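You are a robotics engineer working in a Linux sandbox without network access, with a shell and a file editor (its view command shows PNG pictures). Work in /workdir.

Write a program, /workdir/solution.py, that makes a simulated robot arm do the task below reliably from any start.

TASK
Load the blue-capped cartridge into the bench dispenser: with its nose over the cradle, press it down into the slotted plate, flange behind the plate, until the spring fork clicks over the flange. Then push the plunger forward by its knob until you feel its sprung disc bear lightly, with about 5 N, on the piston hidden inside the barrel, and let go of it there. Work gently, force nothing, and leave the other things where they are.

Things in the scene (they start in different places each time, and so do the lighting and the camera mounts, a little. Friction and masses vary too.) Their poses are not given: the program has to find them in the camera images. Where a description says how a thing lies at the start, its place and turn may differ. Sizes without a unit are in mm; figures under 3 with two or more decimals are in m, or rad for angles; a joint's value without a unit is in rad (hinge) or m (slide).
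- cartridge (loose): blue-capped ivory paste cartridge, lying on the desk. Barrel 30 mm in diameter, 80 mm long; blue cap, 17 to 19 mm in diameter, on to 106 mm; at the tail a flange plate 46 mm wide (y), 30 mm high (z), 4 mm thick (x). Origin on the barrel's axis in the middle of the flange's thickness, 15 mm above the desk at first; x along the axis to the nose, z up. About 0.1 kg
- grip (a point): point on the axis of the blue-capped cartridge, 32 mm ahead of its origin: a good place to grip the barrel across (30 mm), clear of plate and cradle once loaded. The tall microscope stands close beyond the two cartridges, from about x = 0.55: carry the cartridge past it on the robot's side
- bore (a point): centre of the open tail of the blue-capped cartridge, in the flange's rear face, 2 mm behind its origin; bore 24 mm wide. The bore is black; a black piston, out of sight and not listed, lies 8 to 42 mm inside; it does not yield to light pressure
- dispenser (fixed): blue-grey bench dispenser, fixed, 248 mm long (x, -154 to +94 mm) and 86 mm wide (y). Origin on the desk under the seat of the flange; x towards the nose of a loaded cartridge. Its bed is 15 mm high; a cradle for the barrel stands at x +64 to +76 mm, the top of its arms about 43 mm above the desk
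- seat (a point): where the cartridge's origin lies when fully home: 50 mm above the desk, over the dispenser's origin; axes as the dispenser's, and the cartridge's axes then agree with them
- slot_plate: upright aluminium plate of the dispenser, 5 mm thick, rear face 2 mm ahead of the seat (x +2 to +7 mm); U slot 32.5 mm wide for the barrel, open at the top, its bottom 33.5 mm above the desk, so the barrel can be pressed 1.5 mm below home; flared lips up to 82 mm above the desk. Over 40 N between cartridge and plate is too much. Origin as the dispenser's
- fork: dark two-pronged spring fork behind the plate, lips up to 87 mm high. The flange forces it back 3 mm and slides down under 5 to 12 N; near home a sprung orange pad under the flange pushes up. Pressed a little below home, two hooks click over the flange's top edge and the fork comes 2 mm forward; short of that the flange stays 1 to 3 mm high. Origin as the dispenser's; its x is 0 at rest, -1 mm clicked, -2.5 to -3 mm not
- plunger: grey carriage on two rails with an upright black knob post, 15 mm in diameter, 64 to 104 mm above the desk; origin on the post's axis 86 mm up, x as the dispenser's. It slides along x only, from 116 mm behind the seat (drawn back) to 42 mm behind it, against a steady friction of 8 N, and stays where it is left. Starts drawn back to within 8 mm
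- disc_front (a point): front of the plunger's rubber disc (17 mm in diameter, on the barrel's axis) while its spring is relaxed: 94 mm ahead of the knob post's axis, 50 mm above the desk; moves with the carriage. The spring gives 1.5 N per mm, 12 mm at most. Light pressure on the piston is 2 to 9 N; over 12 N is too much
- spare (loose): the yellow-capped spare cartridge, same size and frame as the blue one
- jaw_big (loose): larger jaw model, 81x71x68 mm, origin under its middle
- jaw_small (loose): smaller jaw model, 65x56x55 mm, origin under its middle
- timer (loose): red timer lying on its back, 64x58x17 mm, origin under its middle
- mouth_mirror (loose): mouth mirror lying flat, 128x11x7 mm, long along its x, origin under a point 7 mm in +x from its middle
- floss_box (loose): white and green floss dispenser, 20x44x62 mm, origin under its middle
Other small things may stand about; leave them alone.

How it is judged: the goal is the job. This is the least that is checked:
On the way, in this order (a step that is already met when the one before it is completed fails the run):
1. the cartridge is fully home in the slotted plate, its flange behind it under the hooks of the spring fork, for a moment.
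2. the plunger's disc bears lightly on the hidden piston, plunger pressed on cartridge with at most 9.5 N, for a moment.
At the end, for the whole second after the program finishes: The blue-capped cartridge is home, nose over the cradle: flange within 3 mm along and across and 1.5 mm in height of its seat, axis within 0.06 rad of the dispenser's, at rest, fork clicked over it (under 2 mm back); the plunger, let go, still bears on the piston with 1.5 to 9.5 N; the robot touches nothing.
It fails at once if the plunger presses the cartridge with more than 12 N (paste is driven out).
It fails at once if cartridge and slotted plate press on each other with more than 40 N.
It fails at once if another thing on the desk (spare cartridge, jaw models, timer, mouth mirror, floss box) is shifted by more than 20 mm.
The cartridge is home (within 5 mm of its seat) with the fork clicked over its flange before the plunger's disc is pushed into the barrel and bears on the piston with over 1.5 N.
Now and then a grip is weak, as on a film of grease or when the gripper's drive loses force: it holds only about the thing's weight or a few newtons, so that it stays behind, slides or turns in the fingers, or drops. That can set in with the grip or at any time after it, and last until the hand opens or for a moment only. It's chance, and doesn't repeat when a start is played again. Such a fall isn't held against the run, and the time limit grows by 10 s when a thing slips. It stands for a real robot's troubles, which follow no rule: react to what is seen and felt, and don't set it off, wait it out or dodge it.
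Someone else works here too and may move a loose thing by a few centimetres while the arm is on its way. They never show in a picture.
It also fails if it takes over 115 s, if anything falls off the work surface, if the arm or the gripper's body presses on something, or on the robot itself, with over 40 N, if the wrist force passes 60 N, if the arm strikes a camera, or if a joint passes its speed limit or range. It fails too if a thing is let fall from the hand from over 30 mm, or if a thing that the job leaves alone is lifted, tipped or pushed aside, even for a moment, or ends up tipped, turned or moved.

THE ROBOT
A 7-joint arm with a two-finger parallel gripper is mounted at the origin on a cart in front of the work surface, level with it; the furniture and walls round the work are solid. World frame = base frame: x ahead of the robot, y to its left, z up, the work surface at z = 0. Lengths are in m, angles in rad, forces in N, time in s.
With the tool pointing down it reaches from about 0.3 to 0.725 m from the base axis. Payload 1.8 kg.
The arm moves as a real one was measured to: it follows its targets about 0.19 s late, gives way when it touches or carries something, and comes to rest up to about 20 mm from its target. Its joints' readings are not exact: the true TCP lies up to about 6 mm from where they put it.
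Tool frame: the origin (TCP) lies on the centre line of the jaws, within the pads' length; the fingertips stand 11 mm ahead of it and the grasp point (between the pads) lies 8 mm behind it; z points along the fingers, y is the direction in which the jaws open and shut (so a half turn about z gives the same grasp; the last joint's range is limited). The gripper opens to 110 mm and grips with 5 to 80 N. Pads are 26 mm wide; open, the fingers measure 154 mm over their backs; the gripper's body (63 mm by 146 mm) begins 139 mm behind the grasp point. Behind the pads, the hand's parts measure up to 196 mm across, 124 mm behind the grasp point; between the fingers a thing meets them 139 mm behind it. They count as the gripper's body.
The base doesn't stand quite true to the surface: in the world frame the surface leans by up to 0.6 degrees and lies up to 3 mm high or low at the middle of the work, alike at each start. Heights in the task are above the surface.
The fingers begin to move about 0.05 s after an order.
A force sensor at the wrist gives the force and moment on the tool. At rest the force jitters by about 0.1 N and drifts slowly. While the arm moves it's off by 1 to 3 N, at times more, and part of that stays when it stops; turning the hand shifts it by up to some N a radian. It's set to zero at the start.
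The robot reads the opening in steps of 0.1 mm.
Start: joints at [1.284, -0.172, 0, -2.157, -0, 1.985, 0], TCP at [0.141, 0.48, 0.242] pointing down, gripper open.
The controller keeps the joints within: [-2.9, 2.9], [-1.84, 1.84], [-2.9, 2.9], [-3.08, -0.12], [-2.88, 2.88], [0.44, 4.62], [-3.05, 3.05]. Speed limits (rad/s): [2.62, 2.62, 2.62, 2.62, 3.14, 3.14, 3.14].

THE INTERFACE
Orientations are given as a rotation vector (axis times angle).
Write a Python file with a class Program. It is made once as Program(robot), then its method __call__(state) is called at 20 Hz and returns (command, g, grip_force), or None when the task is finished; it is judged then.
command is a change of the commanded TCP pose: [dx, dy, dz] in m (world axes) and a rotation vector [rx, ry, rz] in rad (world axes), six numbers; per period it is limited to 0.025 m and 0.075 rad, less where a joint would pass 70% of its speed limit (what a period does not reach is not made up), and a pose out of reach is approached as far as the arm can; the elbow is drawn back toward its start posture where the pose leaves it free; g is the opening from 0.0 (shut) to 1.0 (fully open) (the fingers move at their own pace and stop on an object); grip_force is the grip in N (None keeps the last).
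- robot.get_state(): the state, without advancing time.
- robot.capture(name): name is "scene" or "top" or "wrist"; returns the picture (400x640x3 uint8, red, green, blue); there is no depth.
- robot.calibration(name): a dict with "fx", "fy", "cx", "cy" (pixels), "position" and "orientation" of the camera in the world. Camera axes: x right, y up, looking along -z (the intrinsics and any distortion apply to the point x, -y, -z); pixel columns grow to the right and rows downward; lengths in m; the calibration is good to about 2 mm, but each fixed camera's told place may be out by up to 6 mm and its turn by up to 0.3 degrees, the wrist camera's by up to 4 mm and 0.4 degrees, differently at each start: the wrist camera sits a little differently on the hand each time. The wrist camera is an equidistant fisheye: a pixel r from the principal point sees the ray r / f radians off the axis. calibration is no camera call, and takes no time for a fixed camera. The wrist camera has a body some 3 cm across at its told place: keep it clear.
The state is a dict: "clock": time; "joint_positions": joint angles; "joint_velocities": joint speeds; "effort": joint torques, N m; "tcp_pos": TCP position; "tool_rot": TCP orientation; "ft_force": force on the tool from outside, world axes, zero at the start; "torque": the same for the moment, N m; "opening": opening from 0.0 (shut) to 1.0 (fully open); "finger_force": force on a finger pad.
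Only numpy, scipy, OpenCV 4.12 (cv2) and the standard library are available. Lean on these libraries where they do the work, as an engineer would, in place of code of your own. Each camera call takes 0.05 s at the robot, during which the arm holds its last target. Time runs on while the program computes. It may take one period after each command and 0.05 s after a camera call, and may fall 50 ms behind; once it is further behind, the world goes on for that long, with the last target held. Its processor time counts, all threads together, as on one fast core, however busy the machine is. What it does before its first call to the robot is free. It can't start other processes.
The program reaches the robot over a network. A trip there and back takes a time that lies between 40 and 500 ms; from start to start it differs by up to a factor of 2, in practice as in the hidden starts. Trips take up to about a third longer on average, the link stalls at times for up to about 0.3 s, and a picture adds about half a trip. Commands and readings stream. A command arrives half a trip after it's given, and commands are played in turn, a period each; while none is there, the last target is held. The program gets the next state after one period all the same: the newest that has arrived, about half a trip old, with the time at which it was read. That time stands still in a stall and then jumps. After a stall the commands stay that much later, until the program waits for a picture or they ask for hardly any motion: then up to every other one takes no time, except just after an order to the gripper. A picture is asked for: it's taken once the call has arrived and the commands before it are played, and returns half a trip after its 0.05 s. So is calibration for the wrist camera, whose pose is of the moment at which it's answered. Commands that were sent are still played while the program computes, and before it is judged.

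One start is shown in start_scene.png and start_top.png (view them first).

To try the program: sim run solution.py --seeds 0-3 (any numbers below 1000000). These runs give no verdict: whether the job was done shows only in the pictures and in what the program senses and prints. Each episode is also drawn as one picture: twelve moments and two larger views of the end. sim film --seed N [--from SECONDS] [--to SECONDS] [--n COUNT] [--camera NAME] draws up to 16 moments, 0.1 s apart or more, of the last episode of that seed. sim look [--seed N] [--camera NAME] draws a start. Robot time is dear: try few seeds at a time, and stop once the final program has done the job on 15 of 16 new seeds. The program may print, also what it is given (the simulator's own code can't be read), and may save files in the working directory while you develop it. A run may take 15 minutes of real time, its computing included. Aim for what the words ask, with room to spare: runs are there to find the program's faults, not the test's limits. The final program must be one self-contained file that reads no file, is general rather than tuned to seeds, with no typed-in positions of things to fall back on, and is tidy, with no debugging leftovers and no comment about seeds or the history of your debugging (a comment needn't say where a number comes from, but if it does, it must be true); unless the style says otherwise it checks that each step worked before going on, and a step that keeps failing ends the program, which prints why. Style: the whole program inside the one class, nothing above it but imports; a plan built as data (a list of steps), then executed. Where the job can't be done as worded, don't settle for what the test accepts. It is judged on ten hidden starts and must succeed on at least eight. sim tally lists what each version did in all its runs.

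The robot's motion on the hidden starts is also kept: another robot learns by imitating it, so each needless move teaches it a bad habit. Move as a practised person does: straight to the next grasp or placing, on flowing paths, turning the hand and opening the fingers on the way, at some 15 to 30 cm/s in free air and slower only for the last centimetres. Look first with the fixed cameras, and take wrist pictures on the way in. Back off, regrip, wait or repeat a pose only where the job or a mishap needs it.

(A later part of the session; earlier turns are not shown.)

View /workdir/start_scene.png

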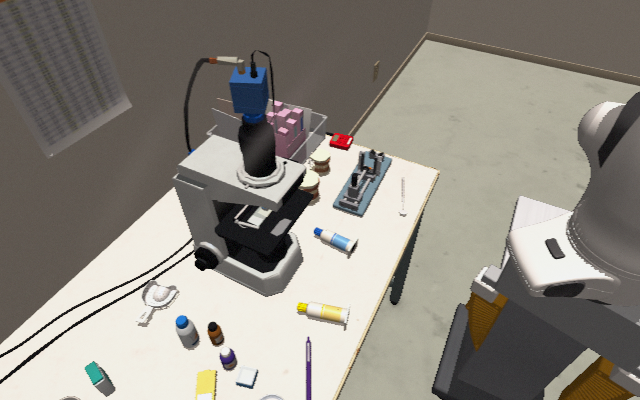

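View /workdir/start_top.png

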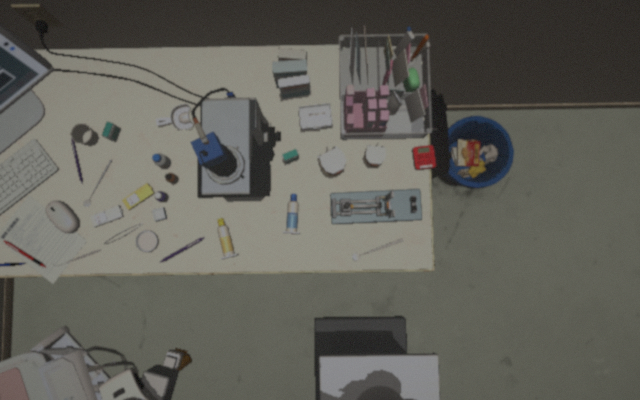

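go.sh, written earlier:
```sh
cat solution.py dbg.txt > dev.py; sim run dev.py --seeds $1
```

```bash
cd /workdir && cat -n solution.py | sed -n 1,420p
```

```bash
cd /workdir && cat -n solution.py | sed -n 421,1000p
```

```bash
cd /workdir && cat dbg.txt go.sh an.py sm.py t8.py; ls d; sim tally
```

```text
     1	from collections import Counter, deque
     2	from itertools import product
     3	from types import SimpleNamespace
     4	
     5	import cv2
     6	import numpy as np
     7	from scipy.interpolate import BPoly
     8	from scipy.ndimage import gaussian_filter1d, map_coordinates
     9	from scipy.optimize import least_squares
    10	from scipy.spatial.transform import Rotation
    11	
    12	
    13	class Program:
    14	    """Loads the blue cartridge into the dispenser and sets the plunger on its piston.
    15	
    16	    Poses are 4x4 matrices; twists and wrenches are world six-vectors at the TCP.
    17	    A step is a generator that yields one command a period and returns None, or
    18	    the reason why it failed.
    19	    """
    20	
    21	    PLAN = ("survey", "reach", "grasp", "carry", "aim", "enter", "press",
    22	            "release", "go_behind_knob", "push", "withdraw")
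    23	    # What takes the place of a step that failed. Without a remedy the program ends.
    24	    REMEDIES = {
    25	        "survey": ("survey",),
    26	        "reach": ("search", "reach"),
    27	        "grasp": ("put_down", "search", "reach", "grasp"),
    28	        "carry": ("put_down", "search", "reach", "grasp", "carry"),
    29	        "aim": ("put_down", "search", "reach", "grasp", "carry", "aim"),
    30	        "enter": ("carry", "aim", "enter"),
    31	        "press": ("regrip", "enter", "press"),
    32	        "regrip": ("search", "reach", "grasp", "carry", "aim"),
    33	        "search": ("stand_back", "search"),
    34	    }
    35	    TRIES = 4
    36	    DT = 0.05
    37	
    38	    # The arm, a soft spring with friction. Links are (a, d, twist in quarter turns, mass, its centre).
    39	    LINKS = ((0, 0.333, 0, 5.0, (0, 0, -0.05)), (0, 0, -1, 0.6, (0, -0.03, 0)),
    40	             (0, 0.316, 1, 3.2, (0.03, 0.04, -0.07)), (0.0825, 0, 1, 3.6, (-0.05, 0.10, 0.03)),
    41	             (-0.0825, 0.384, -1, 1.2, (-0.01, 0.04, -0.04)), (0, 0, 1, 1.7, (0.06, -0.01, -0.01)),
    42	             (0.088, 0.107, 1, 1.9, (0, 0, 0.03)))
    43	    JOINT_STIFFNESS = np.array([21, 29, 28, 26, 42, 23, 8.6])
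    44	    JOINT_DAMPING = np.array([5.7, 8.0, 4.6, 4.5, 4.1, 2.2, 1.3])
    45	    JOINT_INERTIA = np.array([0.15, 0.45, 0.2, 0.25, 0.2, 0.11, 0.06])
    46	    JOINT_FRICTION = np.array([0.8, 1.0, 0.7, 0.95, 0.8, 0.6, 0.3])
    47	    JOINT_BIAS = np.array([0.3, -0.7, 0.17, 0.45, 0, 0.1, 0])
    48	    FLANGE_STIFFNESS = np.repeat([370, 12.4], 3)
    49	    FLANGE_DAMPING = np.repeat([38, 2.0], 3)
    50	    ELBOW_RETURN = 0.05
    51	    PRESS_RATE = 620.0  # N downward per m of command
    52	    PUSH_RATE = 380.0  # N on the piston per m of command: the arm and the disc's spring in series
    53	
    54	    # The hand. HULL holds the corners of its upper parts and of the camera, in the tool frame.
    55	    STROKE = 0.110
    56	    JAWS_LOOK = 0.070
    57	    JAWS_CLEAR = 0.048
    58	    GRIP_FORCE = 70.0
    59	    PAD_HALF = 0.013
    60	    TIP = 0.011
    61	    SPIN_LIMIT = 2.97
    62	    HULL = np.array([*product((-0.032, 0.032), (-0.073, 0.073), (-0.147, -0.21)),
    63	                     *product((-0.018, 0.018), (-0.078, 0.078), (-0.13,)),
    64	                     *product((0.085,), (0.0, 0.04), (-0.195,))])
    65	
    66	    # Cartridge and dispenser, in their own frames
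    67	    RADIUS = 0.015
    68	    SEAT_Z = 0.050
    69	    LIPS = np.array([0.010, 0, 0.032])
    70	    CRADLE = np.array([0.070, 0, 0.050])
    71	    CRADLE_ARMS = np.array([0.064, 0, -0.007])
    72	    ORANGE_PAD_Z = 0.041
    73	    BED_REAR = np.array([-0.1537, 0, 0.0135])
    74	    BLOCK_REAR = np.array([-0.0298, 0, 0.021])
    75	    BLOCK_FRONT = np.array([-0.0187, 0, 0.029])
    76	    FORK_REAR = np.array([-0.0043, 0, 0.025])
    77	    KNOB_REAR = -0.1235
    78	
    79	    # The microscope's nearest corner, from the blue box on its top, and the height of that box
    80	    MICROSCOPE_CORNER = np.array([-0.066, -0.092])
    81	    MICROSCOPE_TOP = 0.46
    82	
    83	    # Blueness from above: the frame round the thing, then patches (x0, x1, half width, value)
    84	    CARTRIDGE_LOOK = ((-0.008, 0.118, 0.024), ((0.012, 0.054, 0.015, 0.36), (0.087, 0.106, 0.009, 0.65)))
    85	    LABEL_LOOK = ((0.0, 0.066, 0.012), ((0.012, 0.054, 0.015, 0.36),))
    86	    ORANGE_PAD_LOOK = ((-0.008, 0.008, 0.016), ((-0.0025, 0.0025, 0.01, 0.35),))
    87	    DISPENSER_LOOK = ((-0.170, 0.110, 0.060), ((-0.154, 0.094, 0.043, 0.16), (-0.148, 0.010, 0.024, 0.05)))
    88	    MICROSCOPE_LOOK = ((-0.045, 0.045, 0.045), ((-0.027, 0.027, 0.027, 0.45),))
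    89	    ANY_YAW = np.arange(-np.pi, np.pi, 0.1)
    90	
    91	    def __init__(self, robot):
    92	        self.robot = robot
    93	        self.state = None
    94	        self.jaws = self.STROKE
    95	        self.grip = self.GRIP_FORCE
    96	        self.tare = np.zeros(3)
    97	        self.home = False
    98	        self.failures = Counter()
    99	        self.script = self.execute()
   100	
   101	    def __call__(self, state):
   102	        self.state = state
   103	        return next(self.script, None)
   104	
   105	    def execute(self):
   106	        self.start_servo()
   107	        steps = deque(self.PLAN)
   108	        while steps:
   109	            self.step = steps.popleft()
   110	            reason = yield from getattr(self, self.step)()
   111	            if reason is None:
   112	                continue
   113	            self.failures[self.step] += 1
   114	            print(f"{self.step} failed at {self.state['clock']:.1f} s: {reason}")
   115	            if self.step not in self.REMEDIES or self.failures[self.step] >= self.TRIES:
   116	                print(f"giving up: {reason}")
   117	                yield from self.unload()
   118	                return
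   119	            steps.extendleft(reversed(self.REMEDIES[self.step]))
   120	        print("done: cartridge loaded, plunger on the piston")
   121	
   122	    # --------------------------------------------------------------- the plan
   123	
   124	    def survey(self):
   125	        """Finds the things in the top camera's picture."""
   126	        self.lens = self.robot.calibration("wrist")
   127	        self.told_mount = np.linalg.inv(self.tcp()) @ self.pose(self.lens["position"], self.lens["orientation"])
   128	        self.mount = self.told_mount
   129	        view = self.look("top")
   130	        x, y = view.camera[:2, 3]
   131	        level, top = self.pose((x, y, self.RADIUS)), self.pose((x, y, self.MICROSCOPE_TOP))
   132	        self.cartridge = self.find(view, self.CARTRIDGE_LOOK, [level], (0.3, 0.4), 0.003, self.ANY_YAW)
   133	        bed = self.find(view, self.DISPENSER_LOOK, [level], (0.35, 0.5), 0.005, self.ANY_YAW)
   134	        box = self.find(view, self.MICROSCOPE_LOOK, [top], (0.3, 0.3), 0.003, np.arange(0, 1.5, 0.3))
   135	        for name, thing in (("cartridge", self.cartridge), ("dispenser", bed), ("microscope", box)):
   136	            if thing is None:
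   137	                yield from self.hold(0.3)
   138	                return f"the {name} is not in the top picture"
   139	        either_way = np.add.outer((0, np.pi), np.arange(-0.06, 0.07, 0.02)).ravel()
   140	        bed = self.find(view, self.DISPENSER_LOOK, [bed], (0.22, 0.1), 0.003, either_way)
   141	        if bed is None:
   142	            return "the dispenser's direction is unclear"
   143	        self.dispenser = bed @ self.pose((0, 0, -self.RADIUS))
   144	        self.microscope = box[:2, 3] + self.MICROSCOPE_CORNER
   145	
   146	    def reach(self):
   147	        """Comes over the cartridge and measures it from there."""
   148	        self.jaws, self.grip = self.JAWS_LOOK, self.GRIP_FORCE
   149	        for _ in range(3):
   150	            hover = self.grasp_pose() @ self.pose((0, 0, -0.06))
   151	            far = np.linalg.norm(hover[:3, 3] - self.ref[:3, 3]) > 0.1
   152	            reason = yield from self.move(hover, [hover[:3, 3] + (-0.06, 0, 0.06)] if far else [], watch=self.bumped)
   153	            if reason:
   154	                return reason
   155	            yield from self.hold(0.15)
   156	            view = self.look("wrist")
   157	            self.calibrate_on_fingers(view)
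   158	            rough = self.find_lying(view, self.cartridge, 0.16)
   159	            if rough is None:
   160	                return "the cartridge is not where it was seen"
   161	            loose = self.over_dispenser(rough)
   162	            fine = self.fit(view, rough, self.cartridge_outline,
   163	                            (0.01, 0.01, 0.02 if loose else 0.003, 0, 0.3 if loose else 0.005, 0.1))
   164	            self.cartridge = rough if fine is None else fine
   165	            self.pick = self.grasp_pose()
   166	            shift = self.twist(hover, self.pick @ self.pose((0, 0, -0.06)))
   167	            if fine is not None and np.linalg.norm(shift[:3]) < 0.035 and np.linalg.norm(shift[3:5]) < 0.16:
   168	                return None
   169	        return "no good view of the cartridge"
   170	
   171	    def grasp(self):
   172	        """Comes down astride the barrel and shuts the jaws."""
   173	        self.jaws = self.JAWS_CLEAR
   174	        self.tare = self.state["ft_force"]
   175	        above = self.place(self.pick, [(0, 0, -0.05), (0, 0, -0.035)])
   176	        reason = yield from self.move(self.pick, above, 0.08, self.landed_on_something)
   177	        if reason:
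   178	            return reason
   179	        yield from self.shut_on_barrel()
   180	        if not self.fits_dispenser():
   181	            self.pick = self.shifted(self.pick, np.r_[-0.07 * self.cartridge[:3, 0], 0, 0, 0])
   182	            return "the microscope allows only a steep grip here"
   183	
   184	    def carry(self):
   185	        """Takes the cartridge round the robot's side of the microscope to above the slot."""
   186	        self.touching, self.load = False, np.array([0, 0, 1.0, 0, 0, 0])
   187	        hover = self.hand_for(0.12, ahead=0.005)
   188	        start, end = self.ref[:3, 3], hover[:3, 3]
   189	        via = [self.place(self.ref, (0.01, 0, -0.08))]
   190	        if np.linalg.norm((end - start)[:2]) > 0.06:
   191	            lane = min(start[0] - 0.03, self.microscope[0] - 0.13)
   192	            via += [(lane, start[1] - 0.01, end[2] + 0.07), (min(lane + 0.03, end[0]), end[1] + 0.03, end[2] + 0.04)]
   193	        else:
   194	            via = [(*start[:2], end[2])]
   195	        reason = yield from self.move(hover, via, watch=lambda: self.bad_grip() or self.bumped())
   196	        if reason:
   197	            return reason
   198	        yield from self.hold(0.15)
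   199	
   200	    def aim(self):
   201	        """Measures the held cartridge and the dispenser in one picture, so that camera errors cancel."""
   202	        for _ in range(2):
   203	            view = self.look("wrist")
   204	            reason = self.bad_grip() or self.measure_held(view)
   205	            if reason:
   206	                return reason
   207	            bed = self.measure_dispenser(view)
   208	            if bed is not None:
   209	                self.dispenser = bed
   210	                return None
   211	            yield from self.move(self.hand_for(0.135, ahead=0.01))
   212	            yield from self.hold(0.15)
   213	        return "no good view of the dispenser"
   214	
   215	    def enter(self):
   216	        """Lowers the flange between plate and fork, leaning it lightly on the plate."""
   217	        def watch():
   218	            height = self.height(self.ref)
   219	            self.touching = height < 0.1
   220	            down = np.interp(height, (0.07, 0.09), (0 if self.bad_grip() else 7, -1))
   221	            self.load = self.flange_load(down, np.interp(height, (0.07, 0.085), (1.5, 0)))
   222	            if self.height(self.tcp()) > 0.092 and self.force()[2] > 15:
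   223	                return "the flange is caught on the lips"
   224	            return self.bumped(30)
   225	
   226	        if self.home:
   227	            return None
   228	        self.tare = self.state["ft_force"]
   229	        via = [self.hand_for(z)[:3, 3] for z in (0.116, 0.112, 0.102, 0.08) if z < self.height(self.ref) - 0.001]
   230	        reason = yield from self.move(self.hand_for(self.SEAT_Z + 0.001), via, 0.04, watch)
   231	        if reason:
   232	            yield from self.unload()
   233	        return reason
   234	
   235	    def press(self):
   236	        """Presses the flange below home, harder on later tries, and looks whether the fork has clicked."""
   237	        if self.home:
   238	            return None
   239	        self.touching = True
   240	        most = 28 if self.failures["press"] else 22
   241	        for force in np.r_[np.arange(8, most, 20 * self.DT), np.full(8, most)]:
   242	            # A hand that stands above its reference already presses by its own springiness.
   243	            short = self.height(self.tcp()) - self.height(self.ref)
   244	            yield self.servo(self.ref, self.flange_load(force - self.PRESS_RATE * np.clip(short, 0, 0.02), 1.5))
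   245	            if self.bad_grip() or short < -0.011:
   246	                yield from self.unload()
   247	                return "the fingers slide on the barrel"
   248	            if self.force()[2] > most + 4:
   249	                break
   250	        view = self.look("wrist")
   251	        cartridge = self.fit(view, self.tcp() @ self.held, self.held_outline, (0.003, 0.002, 0.003, 0, 0.05, 0.005))
   252	        reason = self.not_home(view, cartridge)
   253	        yield from self.unload()
   254	        return reason
   255	
   256	    def release(self):
   257	        self.jaws = self.JAWS_CLEAR
   258	        yield from self.hold(0.15)
   259	        self.touching = False
   260	
   261	    def go_behind_knob(self):
   262	        """Arches over fork and knob, shutting the fingers on the way."""
   263	        def behind(lean):
   264	            x = self.KNOB_REAR - 0.007 - self.PAD_HALF - 0.018 * lean
   265	            return self.hand_over(self.dispenser, x, 0.088, pitch=lean)
   266	
   267	        def watch():
   268	            if self.ref[2, 3] > self.dispenser[2, 3] + 0.1:
   269	                self.jaws = 0.0
   270	            return self.bumped()
   271	
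   272	        goal = self.first_clear([behind(lean) for lean in np.arange(0, 0.31, 0.03)])
   273	        via = [self.ref[:3, 3] + (0, 0, 0.1)] * 2 + [goal[:3, 3] + (0, 0, 0.066)] * 2
   274	        return (yield from self.move(goal, via, 0.2, watch))
   275	
   276	    def push(self):
   277	        """Pushes the knob until the force stands 5 N above the carriage's own friction."""
   278	        ahead = self.dispenser[:3, 0]
   279	        self.touching = True
   280	        self.felt = []
   281	        speed = 0.01 / (self.delay + 0.25)
   282	        start = self.ref[:3, 3] @ ahead
   283	
   284	        def creep():
   285	            """One period forward, unless the readings have stalled."""
   286	            fresh = self.feel(ahead)
   287	            ref = self.shifted(self.ref, np.r_[ahead * speed * self.DT * fresh, 0, 0, 0])
   288	            friction = np.interp(ref[:3, 3] @ ahead - start, (0.002, 0.014), (0, 8))
   289	            return self.servo(ref, np.r_[friction * ahead, 0, 0, 0])
   290	
   291	        while True:
   292	            yield creep()
   293	            travel, pushing, spring = self.plunger_reading()
   294	            if spring > 1.5:
   295	                break
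   296	            if pushing > 14:
   297	                return "the plunger is blocked before the piston"
   298	            if travel > 0.075 or self.ref[:3, 3] @ ahead - start > 0.1:
   299	                return "no piston was felt"
   300	
   301	        # The commands already sent are still to take effect.
   302	        distance = (5 - 0.8) / self.PUSH_RATE - speed * (self.delay + 0.1)
   303	        for _ in range(5):
   304	            for _ in range(round(distance / speed / self.DT)):
   305	                yield creep()
   306	                spring = max(spring, self.plunger_reading()[2])
   307	                if spring > 5:
   308	                    break
   309	            for _ in range(round((self.delay + 0.25) / self.DT)):
   310	                self.feel(ahead)
   311	                yield self.servo(self.ref)
   312	                spring = max(spring, self.plunger_reading()[2])
   313	            if spring > 3.8:
   314	                print(f"the disc bears with {spring:.1f} N after {1000 * self.plunger_reading()[0]:.0f} mm")
   315	                return None if spring < 9 else "the disc bears too hard"
   316	            distance = (5 - spring) / self.PUSH_RATE
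   317	        return "the force on the piston does not build up"
   318	
   319	    def withdraw(self):
   320	        """Lets go of the knob and lifts the hand clear."""
   321	        def ease_off():
   322	            self.load = self.load * 0.75
   323	
   324	        back = self.tcp()[:3, 3] - 0.014 * self.dispenser[:3, 0]
   325	        goal = self.ref.copy()
   326	        goal[:3, 3] = back + (0, 0, 0.05)
   327	        yield from self.move(goal, [back, back], 0.08, ease_off)
   328	        yield from self.hold(0.2)
   329	
   330	    # ------------------------------------------------------------ the remedies
   331	
   332	    def put_down(self):
   333	        """Lays a badly held cartridge down where it was picked up, or short of it, and opens the jaws."""
   334	        def watch():
   335	            if np.linalg.norm(self.ref[:3, 3] - there) < 0.02:
   336	                self.grip = 5.0
   337	            return self.bumped() if self.gap() > 0.015 else "dropped"
   338	
   339	        if self.gap() > 0.015 and self.jaws == 0:
   340	            here, there = self.ref[:3, 3], self.pick[:3, 3]
   341	            via = [(here + there) / 2 + (0, 0, 0.02), there + (0, 0, 0.015)]
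   342	            if np.linalg.norm((there - here)[:2]) > 0.1:
   343	                lane = min(there[0], self.microscope[0] - 0.13)
   344	                via = [(min(lane, here[0]), here[1], here[2] + 0.04), (lane, there[1], here[2] + 0.06),
   345	                       self.place(self.pick, (0, 0, -0.08))]
   346	            yield from self.move(self.pick, via, 0.15, watch)
   347	        self.jaws, self.load = self.JAWS_CLEAR, np.zeros(6)
   348	        yield from self.hold(0.25)
   349	
   350	    def search(self):
   351	        """Looks for the cartridge with each camera in turn."""
   352	        self.jaws, self.load, self.touching = self.JAWS_CLEAR, np.zeros(6), False
   353	        rise = 0.09 + 0.05 * self.over_dispenser(self.ref) - self.ref[2, 3]
   354	        if rise > 0.01:
   355	            yield from self.move(self.ref @ self.pose((0, 0, -rise)), speed=0.15)
   356	        self.jaws = self.JAWS_LOOK
   357	        yield from self.hold(0.2)
   358	        for name, extent in (("wrist", 0.2), ("scene", 0.35), ("top", 0.35)):
   359	            found = self.find_lying(self.look(name), self.ref, extent)
   360	            if found is not None:
   361	                self.cartridge = found
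   362	                return None
   363	        return "the cartridge is in none of the pictures"
   364	
   365	    def stand_back(self):
   366	        """Takes the hand up and towards the robot, out of the cameras' way."""
   367	        self.jaws = self.STROKE
   368	        goal = self.ref.copy()
   369	        goal[:3, 3] = (self.microscope[0] - 0.2, self.ref[1, 3], 0.22)
   370	        yield from self.move(goal, [(*self.ref[:2, 3], 0.2)])
   371	
   372	    def regrip(self):
   373	        """Lets the cartridge rest in slot and cradle and, unless it is home, takes a fresh hold of it."""
   374	        yield from self.release()
   375	        yield from self.move(self.hand_over(self.dispenser, 0.036, 0.075), speed=0.1)
   376	        yield from self.hold(0.15)
   377	        view = self.look("wrist")
   378	        planes = [self.dispenser @ self.pose(self.CRADLE, (0, pitch, 0)) for pitch in np.arange(0, 0.7, 0.1)]
   379	        found = self.find(view, self.CARTRIDGE_LOOK, planes, (0.1, 0.04), 0.0015, [0])
   380	        if found is not None:
   381	            found = self.fit(view, found, self.cartridge_outline, (0.005, 0.005, 0.003, 0, 0.1, 0.03))
   382	        if found is None or np.abs(np.linalg.solve(self.dispenser, found)[:2, 3]).max() > 0.008:
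   383	            return "the cartridge is not in the slot"
   384	        self.cartridge = found
   385	        self.home = self.not_home(view, found) is None
   386	        if not self.home:
   387	            yield from self.move(self.hand_over(found, 0.031 + 0.02 * abs(found[2, 0]), -0.002), speed=0.06)
   388	            yield from self.shut_on_barrel()
   389	
   390	    # ------------------------------------------------------ gripping, pressing
   391	
   392	    def grasp_pose(self):
   393	        """The most upright grip across the barrel that keeps the hand clear of the microscope."""
   394	        def leaning(pitch, roll):
   395	            along = np.clip(0.028 + 0.036 * np.tan(pitch), 0.031, 0.044)
   396	            hand = self.hand_over(self.cartridge, along, 0.004 + 0.009 * pitch + 0.022 * roll, -pitch, roll)
   397	            # Past the last joint's range the jaws come down askew, and straighten the barrel as they shut.
   398	            spin = self.spin(hand)
   399	            if spin > self.SPIN_LIMIT - 0.1:
   400	                spin -= 2 * np.pi
   401	            return self.shifted(hand, np.r_[0, 0, 0, 0, 0, min(spin + self.SPIN_LIMIT, 0)])
   402	
   403	        leans = [lean for lean in product(np.arange(0, 0.43, 0.03), np.arange(0, 0.22, 0.03))
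   404	                 if lean[0] + 1.5 * lean[1] < 0.5]
   405	        leans.sort(key=lambda lean: lean[0] + 1.5 * lean[1])
   406	        # The steep ones only serve to draw the cartridge out into the open.
   407	        return self.first_clear(leaning(*lean) for lean in leans + [(0.6, 0), (0.7, 0), (0.8, 0)])
   408	
   409	    def first_clear(self, hands):
   410	        """The first hand pose with room to the microscope, or else the one with the most."""
   411	        best = (-np.inf, None)
   412	        for hand in hands:
   413	            room = self.room(hand)
   414	            if room > 0.008:
   415	                return hand
   416	            if room > best[0]:
   417	                best = (room, hand)
   418	        return best[1]
   419	
   420	    def room(self, hand):
```

```text
   421	        """Distance from the hand to the microscope's corner, along the best separating direction."""
   422	        angles = np.linspace(0, np.pi / 2, 10)
   423	        gaps = (self.microscope - self.place(hand, self.HULL)[:, :2]) @ [np.cos(angles), np.sin(angles)]
   424	        return gaps.min(axis=0).max()
   425	
   426	    def shut_on_barrel(self):
   427	        """Shuts the jaws, which centre the barrel and turn it square to them."""
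   428	        self.jaws = 0.0
   429	        yield from self.hold(0.3)
   430	        self.shut_at = self.state["clock"] + self.delay
   431	        self.held = np.linalg.solve(self.ref, self.cartridge)
   432	        self.held[1, 3] = 0
   433	        axis = self.held[:3, 0]
   434	        square = Rotation.align_vectors([axis * (1, 0, 1)], [axis])[0]
   435	        self.held[:3, :3] = square.as_matrix() @ self.held[:3, :3]
   436	
   437	    def fits_dispenser(self):
   438	        """Whether the fingers, holding the cartridge as they do, stay clear of the plate and the cradle."""
   439	        return self.place(self.held, self.LIPS)[0] > self.PAD_HALF - 0.002 and self.place(self.held, self.CRADLE_ARMS)[0] < -self.PAD_HALF
   440	
   441	    def hand_for(self, height, ahead=0.0):
   442	        """The hand pose that puts the held cartridge level, its origin at `height` over the dispenser's."""
   443	        return self.dispenser @ self.pose((ahead, 0, height)) @ np.linalg.inv(self.held)
   444	
   445	    def height(self, hand):
   446	        return (hand @ self.held)[2, 3] - self.dispenser[2, 3]
   447	
   448	    def flange_load(self, down, forward):
   449	        force = self.dispenser[:3, :3] @ (forward, 0, -down)
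   450	        return np.r_[force, np.cross(0.7 * self.ref[:3, :3] @ self.held[:3, 3], force)]
   451	
   452	    # ---------------------------------------------------------------- feeling
   453	
   454	    def tcp(self):
   455	        return self.pose(self.state["tcp_pos"], self.state["tool_rot"])
   456	
   457	    def gap(self):
   458	        return self.state["opening"] * self.STROKE
   459	
   460	    def force(self):
   461	        return self.state["ft_force"] - self.tare
   462	
   463	    def bumped(self, limit=22):
   464	        return "the hand met something" if np.linalg.norm(self.force()) > limit else None
   465	
   466	    def landed_on_something(self):
   467	        return self.bumped(8) if self.state["tcp_pos"][2] > self.pick[2, 3] + 0.007 else None
   468	
   469	    def bad_grip(self):
   470	        if self.gap() < 0.02:
   471	            return "the barrel is not between the fingers"
   472	        if self.state["clock"] < self.shut_at + 0.3:
   473	            return None
   474	        if self.gap() > 0.034:
   475	            return "the jaws did not shut on the barrel"
   476	        return "the grip is weak" if self.state["finger_force"] < 0.25 * self.grip else None
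   477	
   478	    def feel(self, ahead):
   479	        """Notes time, place and force of the push; tells whether the reading is a new one."""
   480	        fresh = not self.felt or self.state["clock"] > self.felt[-1][0]
   481	        if fresh:
   482	            self.felt.append((self.state["clock"], self.state["tcp_pos"] @ ahead, -self.state["ft_force"] @ ahead))
   483	        return fresh
   484	
   485	    def plunger_reading(self):
   486	        """The carriage's travel, the force on the knob, and the share of it that the spring takes."""
   487	        clock, place, force = np.array(self.felt).T
   488	        force = force - np.median(force[clock < clock[0] + self.delay + 0.35])
   489	        now = force[-3:].mean()
   490	        touched = (force > 4) & (clock > clock[0] + self.delay)
   491	        if not touched.any():
   492	            return 0.0, now, 0.0
   493	        # The disc is at least 20 mm from the piston, so the first stretch shows the friction alone.
   494	        travel = place - place[touched.argmax()]
   495	        sliding = force[(travel > 0.003) & (travel < max(0.016, travel[-1] - 0.008))]
   496	        spring = now - np.median(sliding[-40:]) if travel[-1] > 0.016 and len(sliding) else 0.0
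   497	        return travel[-1], now, spring
   498	
   499	    # ----------------------------------------------------------------- seeing
   500	
   501	    def look(self, name):
   502	        """Takes a picture and adds its map of blueness, which shadows hardly change."""
   503	        image = self.robot.capture(name).astype(np.float32)
   504	        self.state = self.robot.get_state()
   505	        self.past.extend([self.ref] * self.past.maxlen)
   506	        if name == "wrist":
   507	            lens, camera = self.lens, self.tcp() @ self.mount
   508	        else:
   509	            lens = self.robot.calibration(name)
   510	            camera = self.pose(lens["position"], lens["orientation"])
   511	        sample = image[::4, ::4].reshape(-1, 3)
   512	        level = sample.min(axis=1)
   513	        image /= np.median(sample[level >= np.percentile(level, 85)], axis=0)
   514	        red, blue = image[..., 0], image[..., 2]
   515	        return SimpleNamespace(lens=lens, camera=camera, fisheye=name == "wrist", image=image,
   516	                               blue=(blue - red) / (blue + red + 0.1))
   517	
   518	    @staticmethod
   519	    def project(view, points):
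   520	        x, y, z = np.moveaxis((points - view.camera[:3, 3]) @ view.camera[:3, :3] * (1, -1, -1), -1, 0)
   521	        radius = np.hypot(x, y) + 1e-12
   522	        scale = np.arctan2(radius, z) / radius if view.fisheye else 1 / z
   523	        lens = view.lens
   524	        return np.stack([lens["cx"] + lens["fx"] * x * scale, lens["cy"] + lens["fy"] * y * scale], -1)
   525	
   526	    def rectify(self, view, image, plane, xs, ys):
   527	        """Samples `image` on a grid in the x-y plane of the pose `plane`."""
   528	        grid = np.stack(np.meshgrid(xs, ys, [0], indexing="ij"), -1)[:, :, 0]
   529	        return cv2.remap(image, self.project(view, self.place(plane, grid)).astype(np.float32), None, cv2.INTER_LINEAR)
   530	
   531	    def find(self, view, look, planes, extent, cell, yaws, least=0.6):
   532	        """Rough pose of a thing lying in one of `planes`, by template matching; None if nothing matches."""
   533	        xs, ys = (np.arange(-half, half, cell) for half in extent)
   534	        (tail, nose, half), patches = look
   535	        middle = (tail + nose) / 2
   536	        blue = np.clip(view.blue, -0.03, 0.7)
   537	        plans = [self.rectify(view, blue, plane, xs, ys) for plane in planes]
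   538	        best = (least, None)
   539	        for yaw in yaws:
   540	            cos, sin = np.cos(yaw), np.sin(yaw)
   541	            rows, cols = (np.abs([[cos, sin], [sin, cos]]) @ (nose - middle, half) / cell).astype(int)
   542	            u, v = np.mgrid[-rows:rows + 1, -cols:cols + 1] * cell
   543	            x, y = middle + cos * u + sin * v, np.abs(cos * v - sin * u)
   544	            template = np.zeros(u.shape, np.float32)
   545	            for x0, x1, width, value in patches:
   546	                inside = np.minimum(np.minimum(x - x0, x1 - x), width - y)
   547	                template += (value - template) * np.clip(inside / cell + 0.5, 0, 1)
   548	            for plane, plan in zip(planes, plans):
   549	                _, score, _, (col, row) = cv2.minMaxLoc(cv2.matchTemplate(plan, template, cv2.TM_CCOEFF_NORMED))
   550	                if score > best[0] and plan[row:row + len(u), col:col + len(u.T)].std() > 0.15 * template.std():
   551	                    centre = self.pose((xs[row + rows], ys[col + cols], 0), (0, 0, yaw))
   552	                    best = (score, plane @ centre @ self.pose((-middle, 0, 0)))
   553	        self.score = best[0]
   554	        return best[1]
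   555	
   556	    def find_lying(self, view, near, extent):
   557	        """Rough pose of the cartridge on the desk or, failing that, on top of the dispenser."""
   558	        for height in (self.RADIUS, self.SEAT_Z):
   559	            found = self.find(view, self.CARTRIDGE_LOOK, [self.pose((*near[:2, 3], height))],
   560	                              (extent, extent), 0.003, self.ANY_YAW, least=0.65)
   561	            if found is not None and self.over_dispenser(found) == (height == self.SEAT_Z):
   562	                return found
   563	            if found is not None and height == self.SEAT_Z:
   564	                return found
   565	        return None
   566	
   567	    @staticmethod
   568	    def trace(view, pixels, normals, reach):
   569	        """Where the blue ends along each normal, and whether it does so clearly."""
   570	        def profiles(image, centres, offsets):
   571	            lines = centres[:, None] + offsets[:, None] * normals[:, None]
   572	            return map_coordinates(image, [lines[..., 1], lines[..., 0]], order=1, cval=np.nan)
   573	
   574	        def drops(values):
   575	            return np.nan_to_num(-gaussian_filter1d(values, 6, axis=1, order=1, mode="nearest") / 0.1)
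   576	
   577	        offsets = np.arange(-reach, reach + 0.05, 0.1)
   578	        rough = drops(np.maximum(profiles(view.blue, pixels, offsets), -0.1))
   579	        pixels = pixels + offsets[rough.argmax(axis=1), None] * normals
   580	        # The ratio pulls an edge to its darker side; a difference that is zero outside does not.
   581	        offsets = np.arange(-2.5, 2.55, 0.1)
   582	        red, blue = (profiles(view.image[..., channel], pixels, offsets) for channel in (0, 2))
   583	        excess = blue * red[:, -6:].mean(axis=1, keepdims=True) - red * blue[:, -6:].mean(axis=1, keepdims=True)
   584	        fine = drops(excess)[:, 12:-12].argmax(axis=1) + 12
   585	        return pixels + offsets[fine, None] * normals, rough.max(axis=1) > 0.01
   586	
   587	    def fit(self, view, guess, outline, doubt):
   588	        """Refines a pose on the edges of its blue parts; None if too few of them are there.
   589	
   590	        `outline` gives, for a place of the eye, the edges as (points, direction away from the blue).
   591	        `doubt` is how far the guess may be out on each of its six axes.
   592	        """
   593	        def posed(change):
   594	            change = change * doubt
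   595	            return guess @ self.pose(change[:3], change[3:])
   596	
   597	        def misfit(change):
   598	            gaps = np.sum((self.project(view, self.place(posed(change), points)) - found) * normals, axis=1)
   599	            return np.r_[seen * np.sign(gaps) * np.sqrt(np.log1p((gaps / noise) ** 2)) * noise / 0.5, change]
   600	
   601	        change = np.zeros(6)
   602	        for reach, noise in ((8, 3), (4, 1), (2, 0.5)):
   603	            pose = posed(change)
   604	            edges = outline(np.linalg.solve(pose, view.camera[:, 3])[:3])
   605	            points = np.vstack([line for line, _ in edges])
   606	            outward = np.vstack([np.broadcast_to(away, line.shape) for line, away in edges])
   607	            tangents = np.vstack([np.gradient(line, axis=0) for line, _ in edges])
   608	            pixels, along, outside = (self.project(view, self.place(pose, points + shift))
   609	                                      for shift in (0, 0.1 * tangents, 1e-4 * outward))
   610	            normals = (along - pixels)[:, ::-1] * (1, -1)
   611	            normals *= np.sum(normals * (outside - pixels), axis=1, keepdims=True)
   612	            normals /= np.linalg.norm(normals, axis=1, keepdims=True)
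   613	
   614	            found, seen = self.trace(view, pixels, normals, reach)
   615	            result = least_squares(misfit, change, max_nfev=15, ftol=1e-4)
   616	            change = result.x
   617	        good, crosswise = seen & (np.abs(result.fun[:-6]) < 1.4), outward[:, 0] != 0
   618	        self.share = min(good[crosswise].mean(), good.mean())
   619	        return posed(change) if self.share > 0.45 else None
   620	
   621	    def cartridge_outline(self, eye, held=False):
   622	        """The edges of the label and the cap. When it is held, the hand hides some of them."""
   623	        along = np.array([1.0, 0, 0])
   624	        up = eye * (0, 1, 1) / np.hypot(*eye[1:])
   625	        side = np.cross(up, along)
   626	
   627	        def arc(x, radius, spread, away):
   628	            angles = np.linspace(-spread, spread, 10)[:, None]
   629	            return x * along + radius * (np.cos(angles) * up + np.sin(angles) * side), away * along
   630	
   631	        def flank(x0, x1, radius, sign):
   632	            return np.linspace(x0, x1, 7)[:, None] * along + sign * radius * side, sign * side
   633	
   634	        label_end = 0.017 if held else 0.045
   635	        edges = [arc(0.012, self.RADIUS, 0.7, -1), arc(0.0537, self.RADIUS, 0.5, 1), arc(0.0861, 0.012, 0.35, -1),
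   636	                 flank(0.013, label_end, self.RADIUS, -1), flank(0.013, label_end, self.RADIUS, 1),
   637	                 flank(0.094, 0.100, 0.0086, -1)]
   638	        return edges if held else edges + [flank(0.094, 0.100, 0.0086, 1), arc(0.1062, 0.0085, 0.7, 1)]
   639	
   640	    def held_outline(self, eye):
   641	        return self.cartridge_outline(eye, held=True)
   642	
   643	    def bed_outline(self, _):
   644	        """The bed's rim, and where the rails' end block and the fork at rest cut across it."""
   645	        def across(edge, y0, y1, away):
   646	            return np.linspace(edge + (0, y0, 0), edge + (0, y1, 0), 5), (away, 0, 0)
   647	
   648	        edges = []
   649	        for sign in (-1, 1):
   650	            edges += [(np.linspace((-0.146, sign * 0.043, 0.0135), (-0.005, sign * 0.043, 0.0135), 28), (0, sign, 0)),
   651	                      across(self.BED_REAR, sign * 0.031, sign * 0.038, -1),
   652	                      across(self.BLOCK_REAR, sign * 0.020, sign * 0.023, 1),
   653	                      across(self.BLOCK_FRONT, sign * 0.012, sign * 0.017, -1),
   654	                      across(self.FORK_REAR, sign * 0.011, sign * 0.015, 1)]
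   655	        return edges
   656	
   657	    def finger_outline(self, _):
   658	        """The tip and the far edge of each finger's pad."""
   659	        edges = []
   660	        for sign in (-1, 1):
   661	            y = sign * self.gap() / 2
   662	            edges += [(np.linspace((-0.01, y, self.TIP), (0.01, y, self.TIP), 8), (0, -sign, 0)),
   663	                      (np.linspace((-self.PAD_HALF, y, -0.06), (-self.PAD_HALF, y, 0.004), 12), (-1, -sign, 0))]
   664	        return edges
   665	
   666	    def calibrate_on_fingers(self, view):
   667	        """Corrects the wrist camera's told place by where it sees the brown fingers."""
   668	        brown = SimpleNamespace(lens=view.lens, camera=self.told_mount, fisheye=True,
   669	                                image=view.image[..., ::-1], blue=-view.blue)
   670	        hand = self.fit(brown, np.eye(4), self.finger_outline, (0.003, 0.003, 0.003, 0, 0, 0))
   671	        if hand is not None:
   672	            self.mount = np.linalg.solve(hand, self.told_mount)
   673	        view.camera = self.tcp() @ self.mount
   674	
   675	    def measure_dispenser(self, view):
   676	        """The dispenser's pose, roughly from its orange pad and then finely from its edges."""
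   677	        red, green = view.image[..., 0], view.image[..., 1]
   678	        orange = SimpleNamespace(**{**vars(view), "blue": (red - green) / (red + green + 0.1)})
   679	        lift = self.pose((0, 0, self.ORANGE_PAD_Z))
   680	        pad = self.find(orange, self.ORANGE_PAD_LOOK, [self.dispenser @ lift], (0.03, 0.045), 0.001, [0])
   681	        if pad is None:
   682	            return None
   683	        return self.fit(view, pad @ np.linalg.inv(lift), self.bed_outline, (0.005, 0.005, 0.005, 0, 0, 0.05))
   684	
   685	    def measure_held(self, view):
   686	        """Updates the cartridge's pose in the hand; returns a reason if it cannot go in as it is held."""
   687	        hand = self.tcp()
   688	        middle = hand @ self.held @ self.pose((0.03, 0, 0))
   689	        rough = self.find(view, self.LABEL_LOOK, [middle], (0.07, 0.025), 0.001, [0], least=0.5)
   690	        if rough is not None:
   691	            slid = np.linalg.solve(middle, rough)[0, 3]
   692	            rough = self.fit(view, middle @ self.pose((slid, 0, 0)), self.held_outline, (0.005, 0.001, 0.003, 0, 0.1, 0.003))
   693	        if rough is None:
   694	            return "the cartridge is not seen in the hand"
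   695	        turned = np.linalg.norm(self.twist(middle, rough)[3:])
   696	        if turned < 0.1:
   697	            # One view tells a small pitch less well than the grasp on the level desk did.
   698	            level = self.shifted(rough, np.r_[0, 0, 0, self.twist(rough, middle)[3:]])
   699	            level = self.fit(view, level, self.held_outline, (0.005, 0.001, 0.003, 0, 0.003, 0.003))
   700	            rough = rough if level is None else level
   701	        self.held = np.linalg.solve(hand, rough)
   702	        return "the cartridge has slipped in the fingers" if turned > 0.2 or not self.fits_dispenser() else None
   703	
   704	    def not_home(self, view, cartridge):
   705	        """Gauges the fork and the flange against the rails' end block; None if the fork has clicked."""
   706	        eye = np.linalg.solve(self.dispenser, view.camera[:, 3])
   707	        ys = np.copysign(np.arange(0.011, 0.0161, 0.001), eye[1])
   708	        xs = np.arange(-0.007, 0.007, 0.00005)
   709	
   710	        def shift(edge, polarity, around=0.0):
   711	            strip = self.rectify(view, view.blue, self.dispenser @ self.pose(edge), xs + around, ys).mean(axis=1)
   712	            return around + xs[np.argmax(polarity * gaussian_filter1d(strip, 14, order=1))]
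   713	
   714	        block = shift(self.BLOCK_FRONT, 1)
   715	        setback = block - shift(self.FORK_REAR, -1, block - 0.004)
   716	        print(f"fork {1000 * setback:.1f} mm back")
   717	        if cartridge is None or abs(np.linalg.solve(self.dispenser, cartridge)[0, 3] - block) > 0.004:
   718	            return "the flange is not at its seat"
   719	        return None if setback < 0.0021 else "the fork has not clicked"
   720	
   721	    # --------------------------------------------------------------- geometry
   722	
   723	    @staticmethod
   724	    def pose(position, rotvec=(0, 0, 0)):
   725	        matrix = np.eye(4)
   726	        matrix[:3, :3] = Rotation.from_rotvec(rotvec).as_matrix()
   727	        matrix[:3, 3] = position
   728	        return matrix
   729	
   730	    @staticmethod
   731	    def place(pose, points):
   732	        return np.asarray(points) @ pose[:3, :3].T + pose[:3, 3]
   733	
   734	    @staticmethod
   735	    def twist(start, end):
   736	        turn = Rotation.from_matrix(end[:3, :3] @ start[:3, :3].T)
   737	        return np.r_[end[:3, 3] - start[:3, 3], turn.as_rotvec()]
   738	
   739	    def shifted(self, pose, twist):
   740	        matrix = self.pose(pose[:3, 3] + twist[:3], twist[3:])
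   741	        matrix[:3, :3] = matrix[:3, :3] @ pose[:3, :3]
   742	        return matrix
   743	
   744	    @staticmethod
   745	    def spin(hand):
   746	        """About the angle of the last joint for a hand that points down."""
   747	        yaw = np.arctan2(hand[1, 0] + hand[0, 1], hand[0, 0] - hand[1, 1])
   748	        return (np.arctan2(hand[1, 3], hand[0, 3]) - yaw + np.pi) % (2 * np.pi) - np.pi
   749	
   750	    def hand_over(self, thing, x, z, pitch=0.0, roll=0.0):
   751	        """Hand at (x, 0, z) of a thing, jaws across it, camera over its tail, leaning ahead and right."""
   752	        return thing @ self.pose((x, 0, z), (roll, 0, 0)) @ self.pose((0, 0, 0), (0, np.pi + pitch, 0))
   753	
   754	    def over_dispenser(self, pose):
   755	        """Whether the point 30 mm along a pose's x axis lies over the dispenser's bed."""
   756	        x, y, _ = self.place(np.linalg.solve(self.dispenser, pose), (0.03, 0, 0))
   757	        return bool(-0.16 < x < 0.1 and abs(y) < 0.05)
   758	
   759	    # ----------------------------------------------------------------- motion
   760	
   761	    def start_servo(self):
   762	        self.ref = self.sent = self.tcp()
   763	        self.joints = self.state["joint_positions"].copy()
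   764	        self.tool = np.linalg.inv(self.link_frames()[-1]) @ self.ref
   765	        self.rates = np.zeros(7)
   766	        self.sliding = np.zeros(7)
   767	        self.past = deque([self.ref] * 30, maxlen=30)
   768	        self.delay = 0.4
   769	        self.trim = np.zeros(6)
   770	        self.error = np.zeros(6)
   771	        self.load = np.zeros(6)
   772	        self.touching = False
   773	
   774	    def link_frames(self):
   775	        frames = [np.eye(4)]
   776	        for (a, d, quarter, _, _), angle in zip(self.LINKS, self.joints):
   777	            cos, sin, upright = np.cos(angle), np.sin(angle), quarter == 0
   778	            frames.append(frames[-1] @ np.array([[cos, -sin, 0, a],
   779	                                                 [sin * upright, cos * upright, -quarter, -quarter * d],
   780	                                                 [sin * quarter, cos * quarter, upright, upright * d],
   781	                                                 [0, 0, 0, 1]]))
   782	        return np.array(frames[1:])
   783	
   784	    def arm_model(self):
   785	        """TCP pose, its Jacobian and the joint stiffness, damping and inertia at the reference."""
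   786	        frames = self.link_frames()
   787	        axes, origins = frames[:, :3, 2], frames[:, :3, 3]
   788	        hand = frames[-1] @ self.tool
   789	        points = [hand[:3, 3], origins[-1]] + [self.place(f, link[4]) for f, link in zip(frames, self.LINKS)]
   790	        levers = np.cross(axes, np.array(points)[:, None] - origins)
   791	        tcp, flange = (np.hstack([lever, axes]).T for lever in levers[:2])
   792	        inertia = np.diag(self.JOINT_INERTIA)
   793	        for count, (lever, link) in enumerate(zip(levers[2:], self.LINKS), 1):
   794	            inertia[:count, :count] += link[3] * lever[:count] @ lever[:count].T
   795	        return (hand, tcp, np.diag(self.JOINT_STIFFNESS) + flange.T * self.FLANGE_STIFFNESS @ flange,
   796	                np.diag(self.JOINT_DAMPING) + flange.T * self.FLANGE_DAMPING @ flange, inertia)
   797	
   798	    def update_trim(self):
   799	        """Integrates the tracking error, taken against the reference that the old reading answers."""
   800	        hand = self.tcp()
   801	        track = np.array([pose[:3, 3] for pose in reversed(self.past)])
   802	        distance = np.linalg.norm(track - hand[:3, 3], axis=1)
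   803	        expected = self.delay / self.DT
   804	        age = np.argmin(distance[1:-1] + 0.0004 * np.abs(np.arange(1, len(track) - 1) - expected)) + 1
   805	        speed = np.linalg.norm(track[age - 1] - track[age + 1]) / (2 * self.DT)
   806	        if speed > 0.1:
   807	            self.delay += 0.15 * (age * self.DT - self.delay)
   808	        self.error = self.twist(hand, self.past[-1 - age])
   809	        gain = self.DT * 0.6 / (self.delay + 0.2) / (1 + (speed / 0.07) ** 2)
   810	        limit = np.repeat((0.006, 0.02), 3)
   811	        nudge = gain * np.clip(self.error, -limit, limit)
   812	        if self.touching:
   813	            nudge *= (0, 0, 0, 0.5, 0.5, 0.5)
   814	        self.trim = np.clip(self.trim + nudge, -3 * limit, 3 * limit)
   815	        return nudge
   816	
   817	    def servo(self, ref, load=None):
   818	        """One command: follow `ref` and exert the wrench `load`, in spite of lag, friction and sag."""
   819	        self.ref = ref
   820	        self.past.append(ref)
   821	        if load is not None:
   822	            self.load = load
   823	        nudge = self.update_trim()
   824	
   825	        hand, jacobian, stiffness, damping, inertia = self.arm_model()
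   826	        inverse = np.linalg.pinv(jacobian)
   827	        swivel = np.eye(7)[2] - inverse @ jacobian[:, 2]
   828	        travel = inverse @ self.twist(hand, ref) - self.ELBOW_RETURN * self.joints[2] * swivel
   829	        self.joints += travel
   830	        change = travel / self.DT - self.rates
   831	        self.rates += change
   832	        self.sliding = np.clip(self.sliding + np.clip((travel + inverse @ nudge) / 0.002, -0.5, 0.5), -1, 1)
   833	        torque = (inertia @ np.clip(change / self.DT, -3, 3) + damping @ self.rates + self.JOINT_BIAS
   834	                  + self.JOINT_FRICTION * self.sliding + jacobian.T @ self.load)
   835	        target = self.shifted(hand, self.trim + jacobian @ (0.5 * travel + np.linalg.solve(stiffness, torque)))
   836	
   837	        command = self.twist(self.sent, target)
   838	        command[:3] /= max(1, np.linalg.norm(command[:3]) / 0.024)
   839	        command[3:] /= max(1, np.linalg.norm(command[3:]) / 0.074)
   840	        self.sent = self.shifted(self.sent, command)
   841	        return command, self.jaws / self.STROKE, self.grip
   842	
   843	    def move(self, goal, via=(), speed=0.25, watch=None):
   844	        """Glides to `goal` on a Bezier curve; brakes and returns the reason if `watch` gives one."""
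   845	        start = self.ref
   846	        points = BPoly(np.array([start[:3, 3], *via, goal[:3, 3]])[:, None], [0, 1])(np.linspace(0, 1, 400))
   847	        lengths = np.r_[0, np.cumsum(np.linalg.norm(np.diff(points, axis=0), axis=1))]
   848	        # The hand turns the way round that the last joint allows, and tilts as it goes.
   849	        bearings = np.arctan2(points[[0, -1], 1], points[[0, -1], 0])
   850	        turn = np.array([0, 0, bearings[1] - bearings[0] + self.spin(start) - self.spin(goal)])
   851	        tilt = self.twist(start, self.shifted(goal, np.r_[0, 0, 0, -turn]))[3:]
   852	        cruise = max(round(max(lengths[-1] / speed, abs(turn[2]) / 1.25, np.linalg.norm(tilt) / 0.5) / self.DT), 7)
   853	        shares = np.cumsum(np.convolve(np.ones(cruise), np.hanning(min(cruise, 13) + 2)[1:-1]))
   854	        shares = np.r_[0, shares / shares[-1]]
   855	        tick, pace, reason = 0.0, 1.0, None
   856	        while tick < len(shares) - 1 and pace > 0:
   857	            tick += pace
   858	            share = np.interp(tick, np.arange(len(shares)), shares)
   859	            position = [np.interp(share * lengths[-1], lengths, axis) for axis in points.T]
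   860	            tilted = self.shifted(start, np.r_[position - start[:3, 3], share * tilt])
   861	            yield self.servo(self.shifted(tilted, np.r_[0, 0, 0, share * turn]))
   862	            reason = reason or (watch() if watch else None)
   863	            pace -= 0.2 * bool(reason)
   864	        return reason
   865	
   866	    def hold(self, duration):
   867	        for _ in range(round(duration / self.DT)):
   868	            yield self.servo(self.ref)
   869	
   870	    def unload(self):
   871	        load = self.load
   872	        for share in np.linspace(1, 0, 9)[1:]:
   873	            yield self.servo(self.ref, share * load)
```

```text


import pickle, os, time
Base = Program
class Program(Base):
    def __init__(s, robot):
        Base.__init__(s, robot); s.L=[]; s.V=[]; s.F=[]; s.step=''
    def __call__(s, st):
        try: out=Base.__call__(s, st)
        except Exception:
            import traceback; print(traceback.format_exc()); out=None
        s.L.append(dict(st=s.state,step=s.step,ref=s.ref,sent=s.sent,err=s.error,trim=s.trim,load=s.load,sl=s.sliding,tare=s.tare,jaws=s.jaws,disp=getattr(s,'dispenser',None),held=getattr(s,'held',None)))
        if out is None or len(s.L)%2000==0:
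            k=len([f for f in os.listdir('/workdir/d') if f[0]=='r'])
            print('log',k,'delay %.2f'%s.delay,'told',(s.told_mount[:3,3]*1e3).round(1),'mount',(s.mount[:3,3]*1e3).round(1))
            pickle.dump((s.L,s.V,s.F),open(f'/workdir/d/r{k}.pk','wb'))
        return out
    def look(s,name):
        v=Base.look(s,name); s.V.append(dict(vars(v),image=(v.image*180).clip(0,255).astype(np.uint8),blue=v.blue.astype(np.float16),name=name,step=s.step,st=s.state,i=len(s.L))); return v
    def find(s,*a,**k):
        r=Base.find(s,*a,**k); s.F.append((len(s.V)-1,'find',r,getattr(s,'score',0))); return r
    def fit(s,v,g,o,*a,**k):
        r=Base.fit(s,v,g,o,*a,**k); s.F.append((len(s.V)-1,o.__name__,r,getattr(s,'share',0),g)); return r
cat solution.py dbg.txt > dev.py; sim run dev.py --seeds $1
import sys
from u import *
from solution import Program as S
from types import SimpleNamespace as NS
s=S(None)
def load(k): return pickle.load(open(f'd/r{k}.pk','rb'))
def view(v): return NS(**dict(v,blue=v['blue'].astype(np.float32),image=v['image'].astype(np.float32)/180))
def fits(k):
    L,V,F=load(k)
    for f in F: print(' ',f[0],V[f[0]]['step'],f[1],None if f[2] is None else (f[2][:3,3]*1e3).round(1),None if f[2] is None else R.from_matrix(f[2][:3,:3]).as_euler('xyz').round(3),round(float(f[3]),2))
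def table(k,steps,n=3):
    L,V,F=load(k)
    for i,l in enumerate(L):
        if l['step'] in steps and i%n==0:
            st=l['st'];H=s.pose(st['tcp_pos'],st['tool_rot']);D=l['disp'] if l['step'] in('enter','press','push','withdraw','release','go_behind_knob','regrip','aim') else np.eye(4);Di=np.linalg.inv(D);Rd=Di[:3,:3]
            X=l['held'] if l['step'] in('enter','press','aim') else np.eye(4)
            f=lambda a,w=6,p=1:' '.join(f'{x:{w}.{p}f}' for x in a)
            print(f"{i:4d} {st['clock']:5.2f} {l['step'][:5]:5s} ref",f((Di@l['ref']@X)[:3,3]*1e3),'| is',f((Di@H@X)[:3,3]*1e3),'| e',f(Rd@l['err'][:3]*1e3,5),f(Rd@l['err'][3:]*1e3,3,0),'| F',f(Rd@(st['ft_force']-l['tare']),5),'| ld %.0f gap %.1f ff %.0f'%(np.linalg.norm(l['load'][:3]),st['opening']*110,st['finger_force']))
def pics(k):
    L,V,F=load(k);out=[]
    for j,v in enumerate(V):
        if v['name']!='wrist':continue
        K=3;im=cv2.resize(v['image'],None,fx=K,fy=K,interpolation=cv2.INTER_CUBIC)
        for f in F:
            if f[0]==j and f[1] not in('find','finger_outline'):
                p=f[2] if f[2] is not None else f[4]
                pts=np.vstack([e[0] for e in getattr(s,f[1])(np.linalg.solve(p,v['camera'][:,3])[:3])])
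                for q in s.project(view(v),s.place(p,pts)): cv2.circle(im,tuple(((q+.5)*K).astype(int)),1,(255,0,0),-1)
        out.append(im[:330*K,220*K:380*K])
    return out
def sheet(out,n=4):
    out+=[out[0]*0]*(-len(out)%n);cv2.imwrite('m.png',np.vstack([np.hstack(out[i:i+n]) for i in range(0,len(out),n)])[...,::-1])
from an import *
def summ(k):
    L,V,F=load(k);o=[]
    for i,l in enumerate(L):
        st=l['st'];D=l['disp']
        if D is None: continue
        H=s.pose(st['tcp_pos'],st['tool_rot']);f=D[:3,:3].T@(st['ft_force']-l['tare']);X=np.linalg.solve(D,H@(l['held'] if l['held'] is not None else np.eye(4)))
        o.append((l['step'],*X[:3,3]*1e3,*f,st['finger_force'],st['opening']*110,st['clock']))
    n=np.array([x[0] for x in o]);A=np.array([x[1:] for x in o]);r=f'{k:3d} '
    e=A[n=='enter'];p=A[n=='press'];g=A[(n=='grasp')]
    if len(e) and len(p):
        j=np.argmin(abs(e[:,2]-101));mid=e[e[:,2]>60]
        r+='grF %4.1f entry %5.1f %5.1f slideF %4.1f | bottom %5.1f %5.1f %5.1f F %5.1f %5.1f %5.1f gap %.1f'%(g[:,5].max(),*e[j,:2],mid[:,5].max(),*p[p[:,5].argmax(),:6],p[-1,7])
    q=[l for l in L if l['step']=='push']
    if q:
        D=q[0]['disp'];x=np.array([np.linalg.solve(D,np.r_[l['st']['tcp_pos'],1])[:3]*1e3 for l in q]);f=np.array([-l['st']['ft_force']@D[:3,0] for l in q]);f-=np.median(f[:12]);c=np.argmax(f>4)
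        r+=' | knob %.1f y %.1f..%.1f base %.1f max %.1f T %.1f'%(x[c,0],x[c:,1].min(),x[c:,1].max(),np.median(f[(x[:,0]>x[c,0]+3)&(x[:,0]<x[c,0]+16)]),f.max(),len(q)/20)
    print(r)
for k in range(int(sys.argv[1]),int(sys.argv[2])):summ(k)
from an import *
from dyn import tool
rows=[];o=[]
for k in (6,7,8,9,10,11,12,13,14,15,16,17):
    L,V,F=load(k);D=L[-1]['disp'];js=[j for j,v in enumerate(V) if v['step'] in('aim','press','regrip')];Q=np.array([l['st']['joint_positions'] for l in L])
    for j in js:
        v=view(V[j]);E=lambda e:[x for i,x in enumerate(s.bed_outline(e)) if i%5!=4];d=s.fit(v,D,E,(.01,.01,.01,0,0,.05));d=D if d is None else d;r=np.linalg.solve(D,d)[:3,3]*1e3
        c=[f[2] for f in F if f[0]==j and f[1] in('held_outline','cartridge_outline')][-1]
        print(k,V[j]['step'],r.round(1),None if c is None else ((np.linalg.solve(d,c)[:3,3]*1e3).round(1),R.from_matrix(np.linalg.solve(d,c)[:3,:3]).as_rotvec().round(3)))
        if V[j]['step']!='aim':
            X,Y=np.meshgrid(np.arange(-.035,.015,.0002),np.arange(.035,-.035,-.0002),indexing='ij');u=s.project(v,s.place(d,np.stack([X,-Y,X*0+.028],-1))).astype(np.float32)
            im=(cv2.remap(v.image,u,None,cv2.INTER_CUBIC).clip(0,1)**.6*255).astype(np.uint8);cv2.putText(im,f"{k} {V[j]['step']}",(2,14),0,.5,(255,0,0));o.append(im)
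sheet(o,5)
ex1.pk
p0.pk
r0.pk
r1.pk
r10.pk
r11.pk
r12.pk
r13.pk
r14.pk
r15.pk
r16.pk
r17.pk
r2.pk
r3.pk
r4.pk
r5.pk
r6.pk
r7.pk
r8.pk
r9.pk
tops.pk
version 1, probe.py: 1 runs, on seeds 0; peak wrist force 0 N, highest fall 0 mm, largest shift of a thing to be left alone 0 mm
version 2, ex1.py: 1 runs, on seeds 0; peak wrist force 1 N, highest fall 0 mm, largest shift of a thing to be left alone 0 mm
version 3, dev.py: 1 runs, on seeds 0; peak wrist force 27 N, highest fall 0 mm, largest shift of a thing to be left alone 0 mm
version 4, dev.py: 1 runs, on seeds 0; peak wrist force 28 N, highest fall 0 mm, largest shift of a thing to be left alone 0 mm
version 5, dev.py: 4 runs, on seeds 4-5,8-9; peak wrist force 14 N, highest fall 0 mm, largest shift of a thing to be left alone 0 mm
version 6, dev.py: 4 runs, on seeds 4-5,8-9; peak wrist force 40 N, highest fall 0 mm, largest shift of a thing to be left alone 0 mm
version 7, dev.py: 8 runs, on seeds 10-17; peak wrist force 28 N, highest fall 0 mm, largest shift of a thing to be left alone 0 mm
The program as it stands hasn't run.
```

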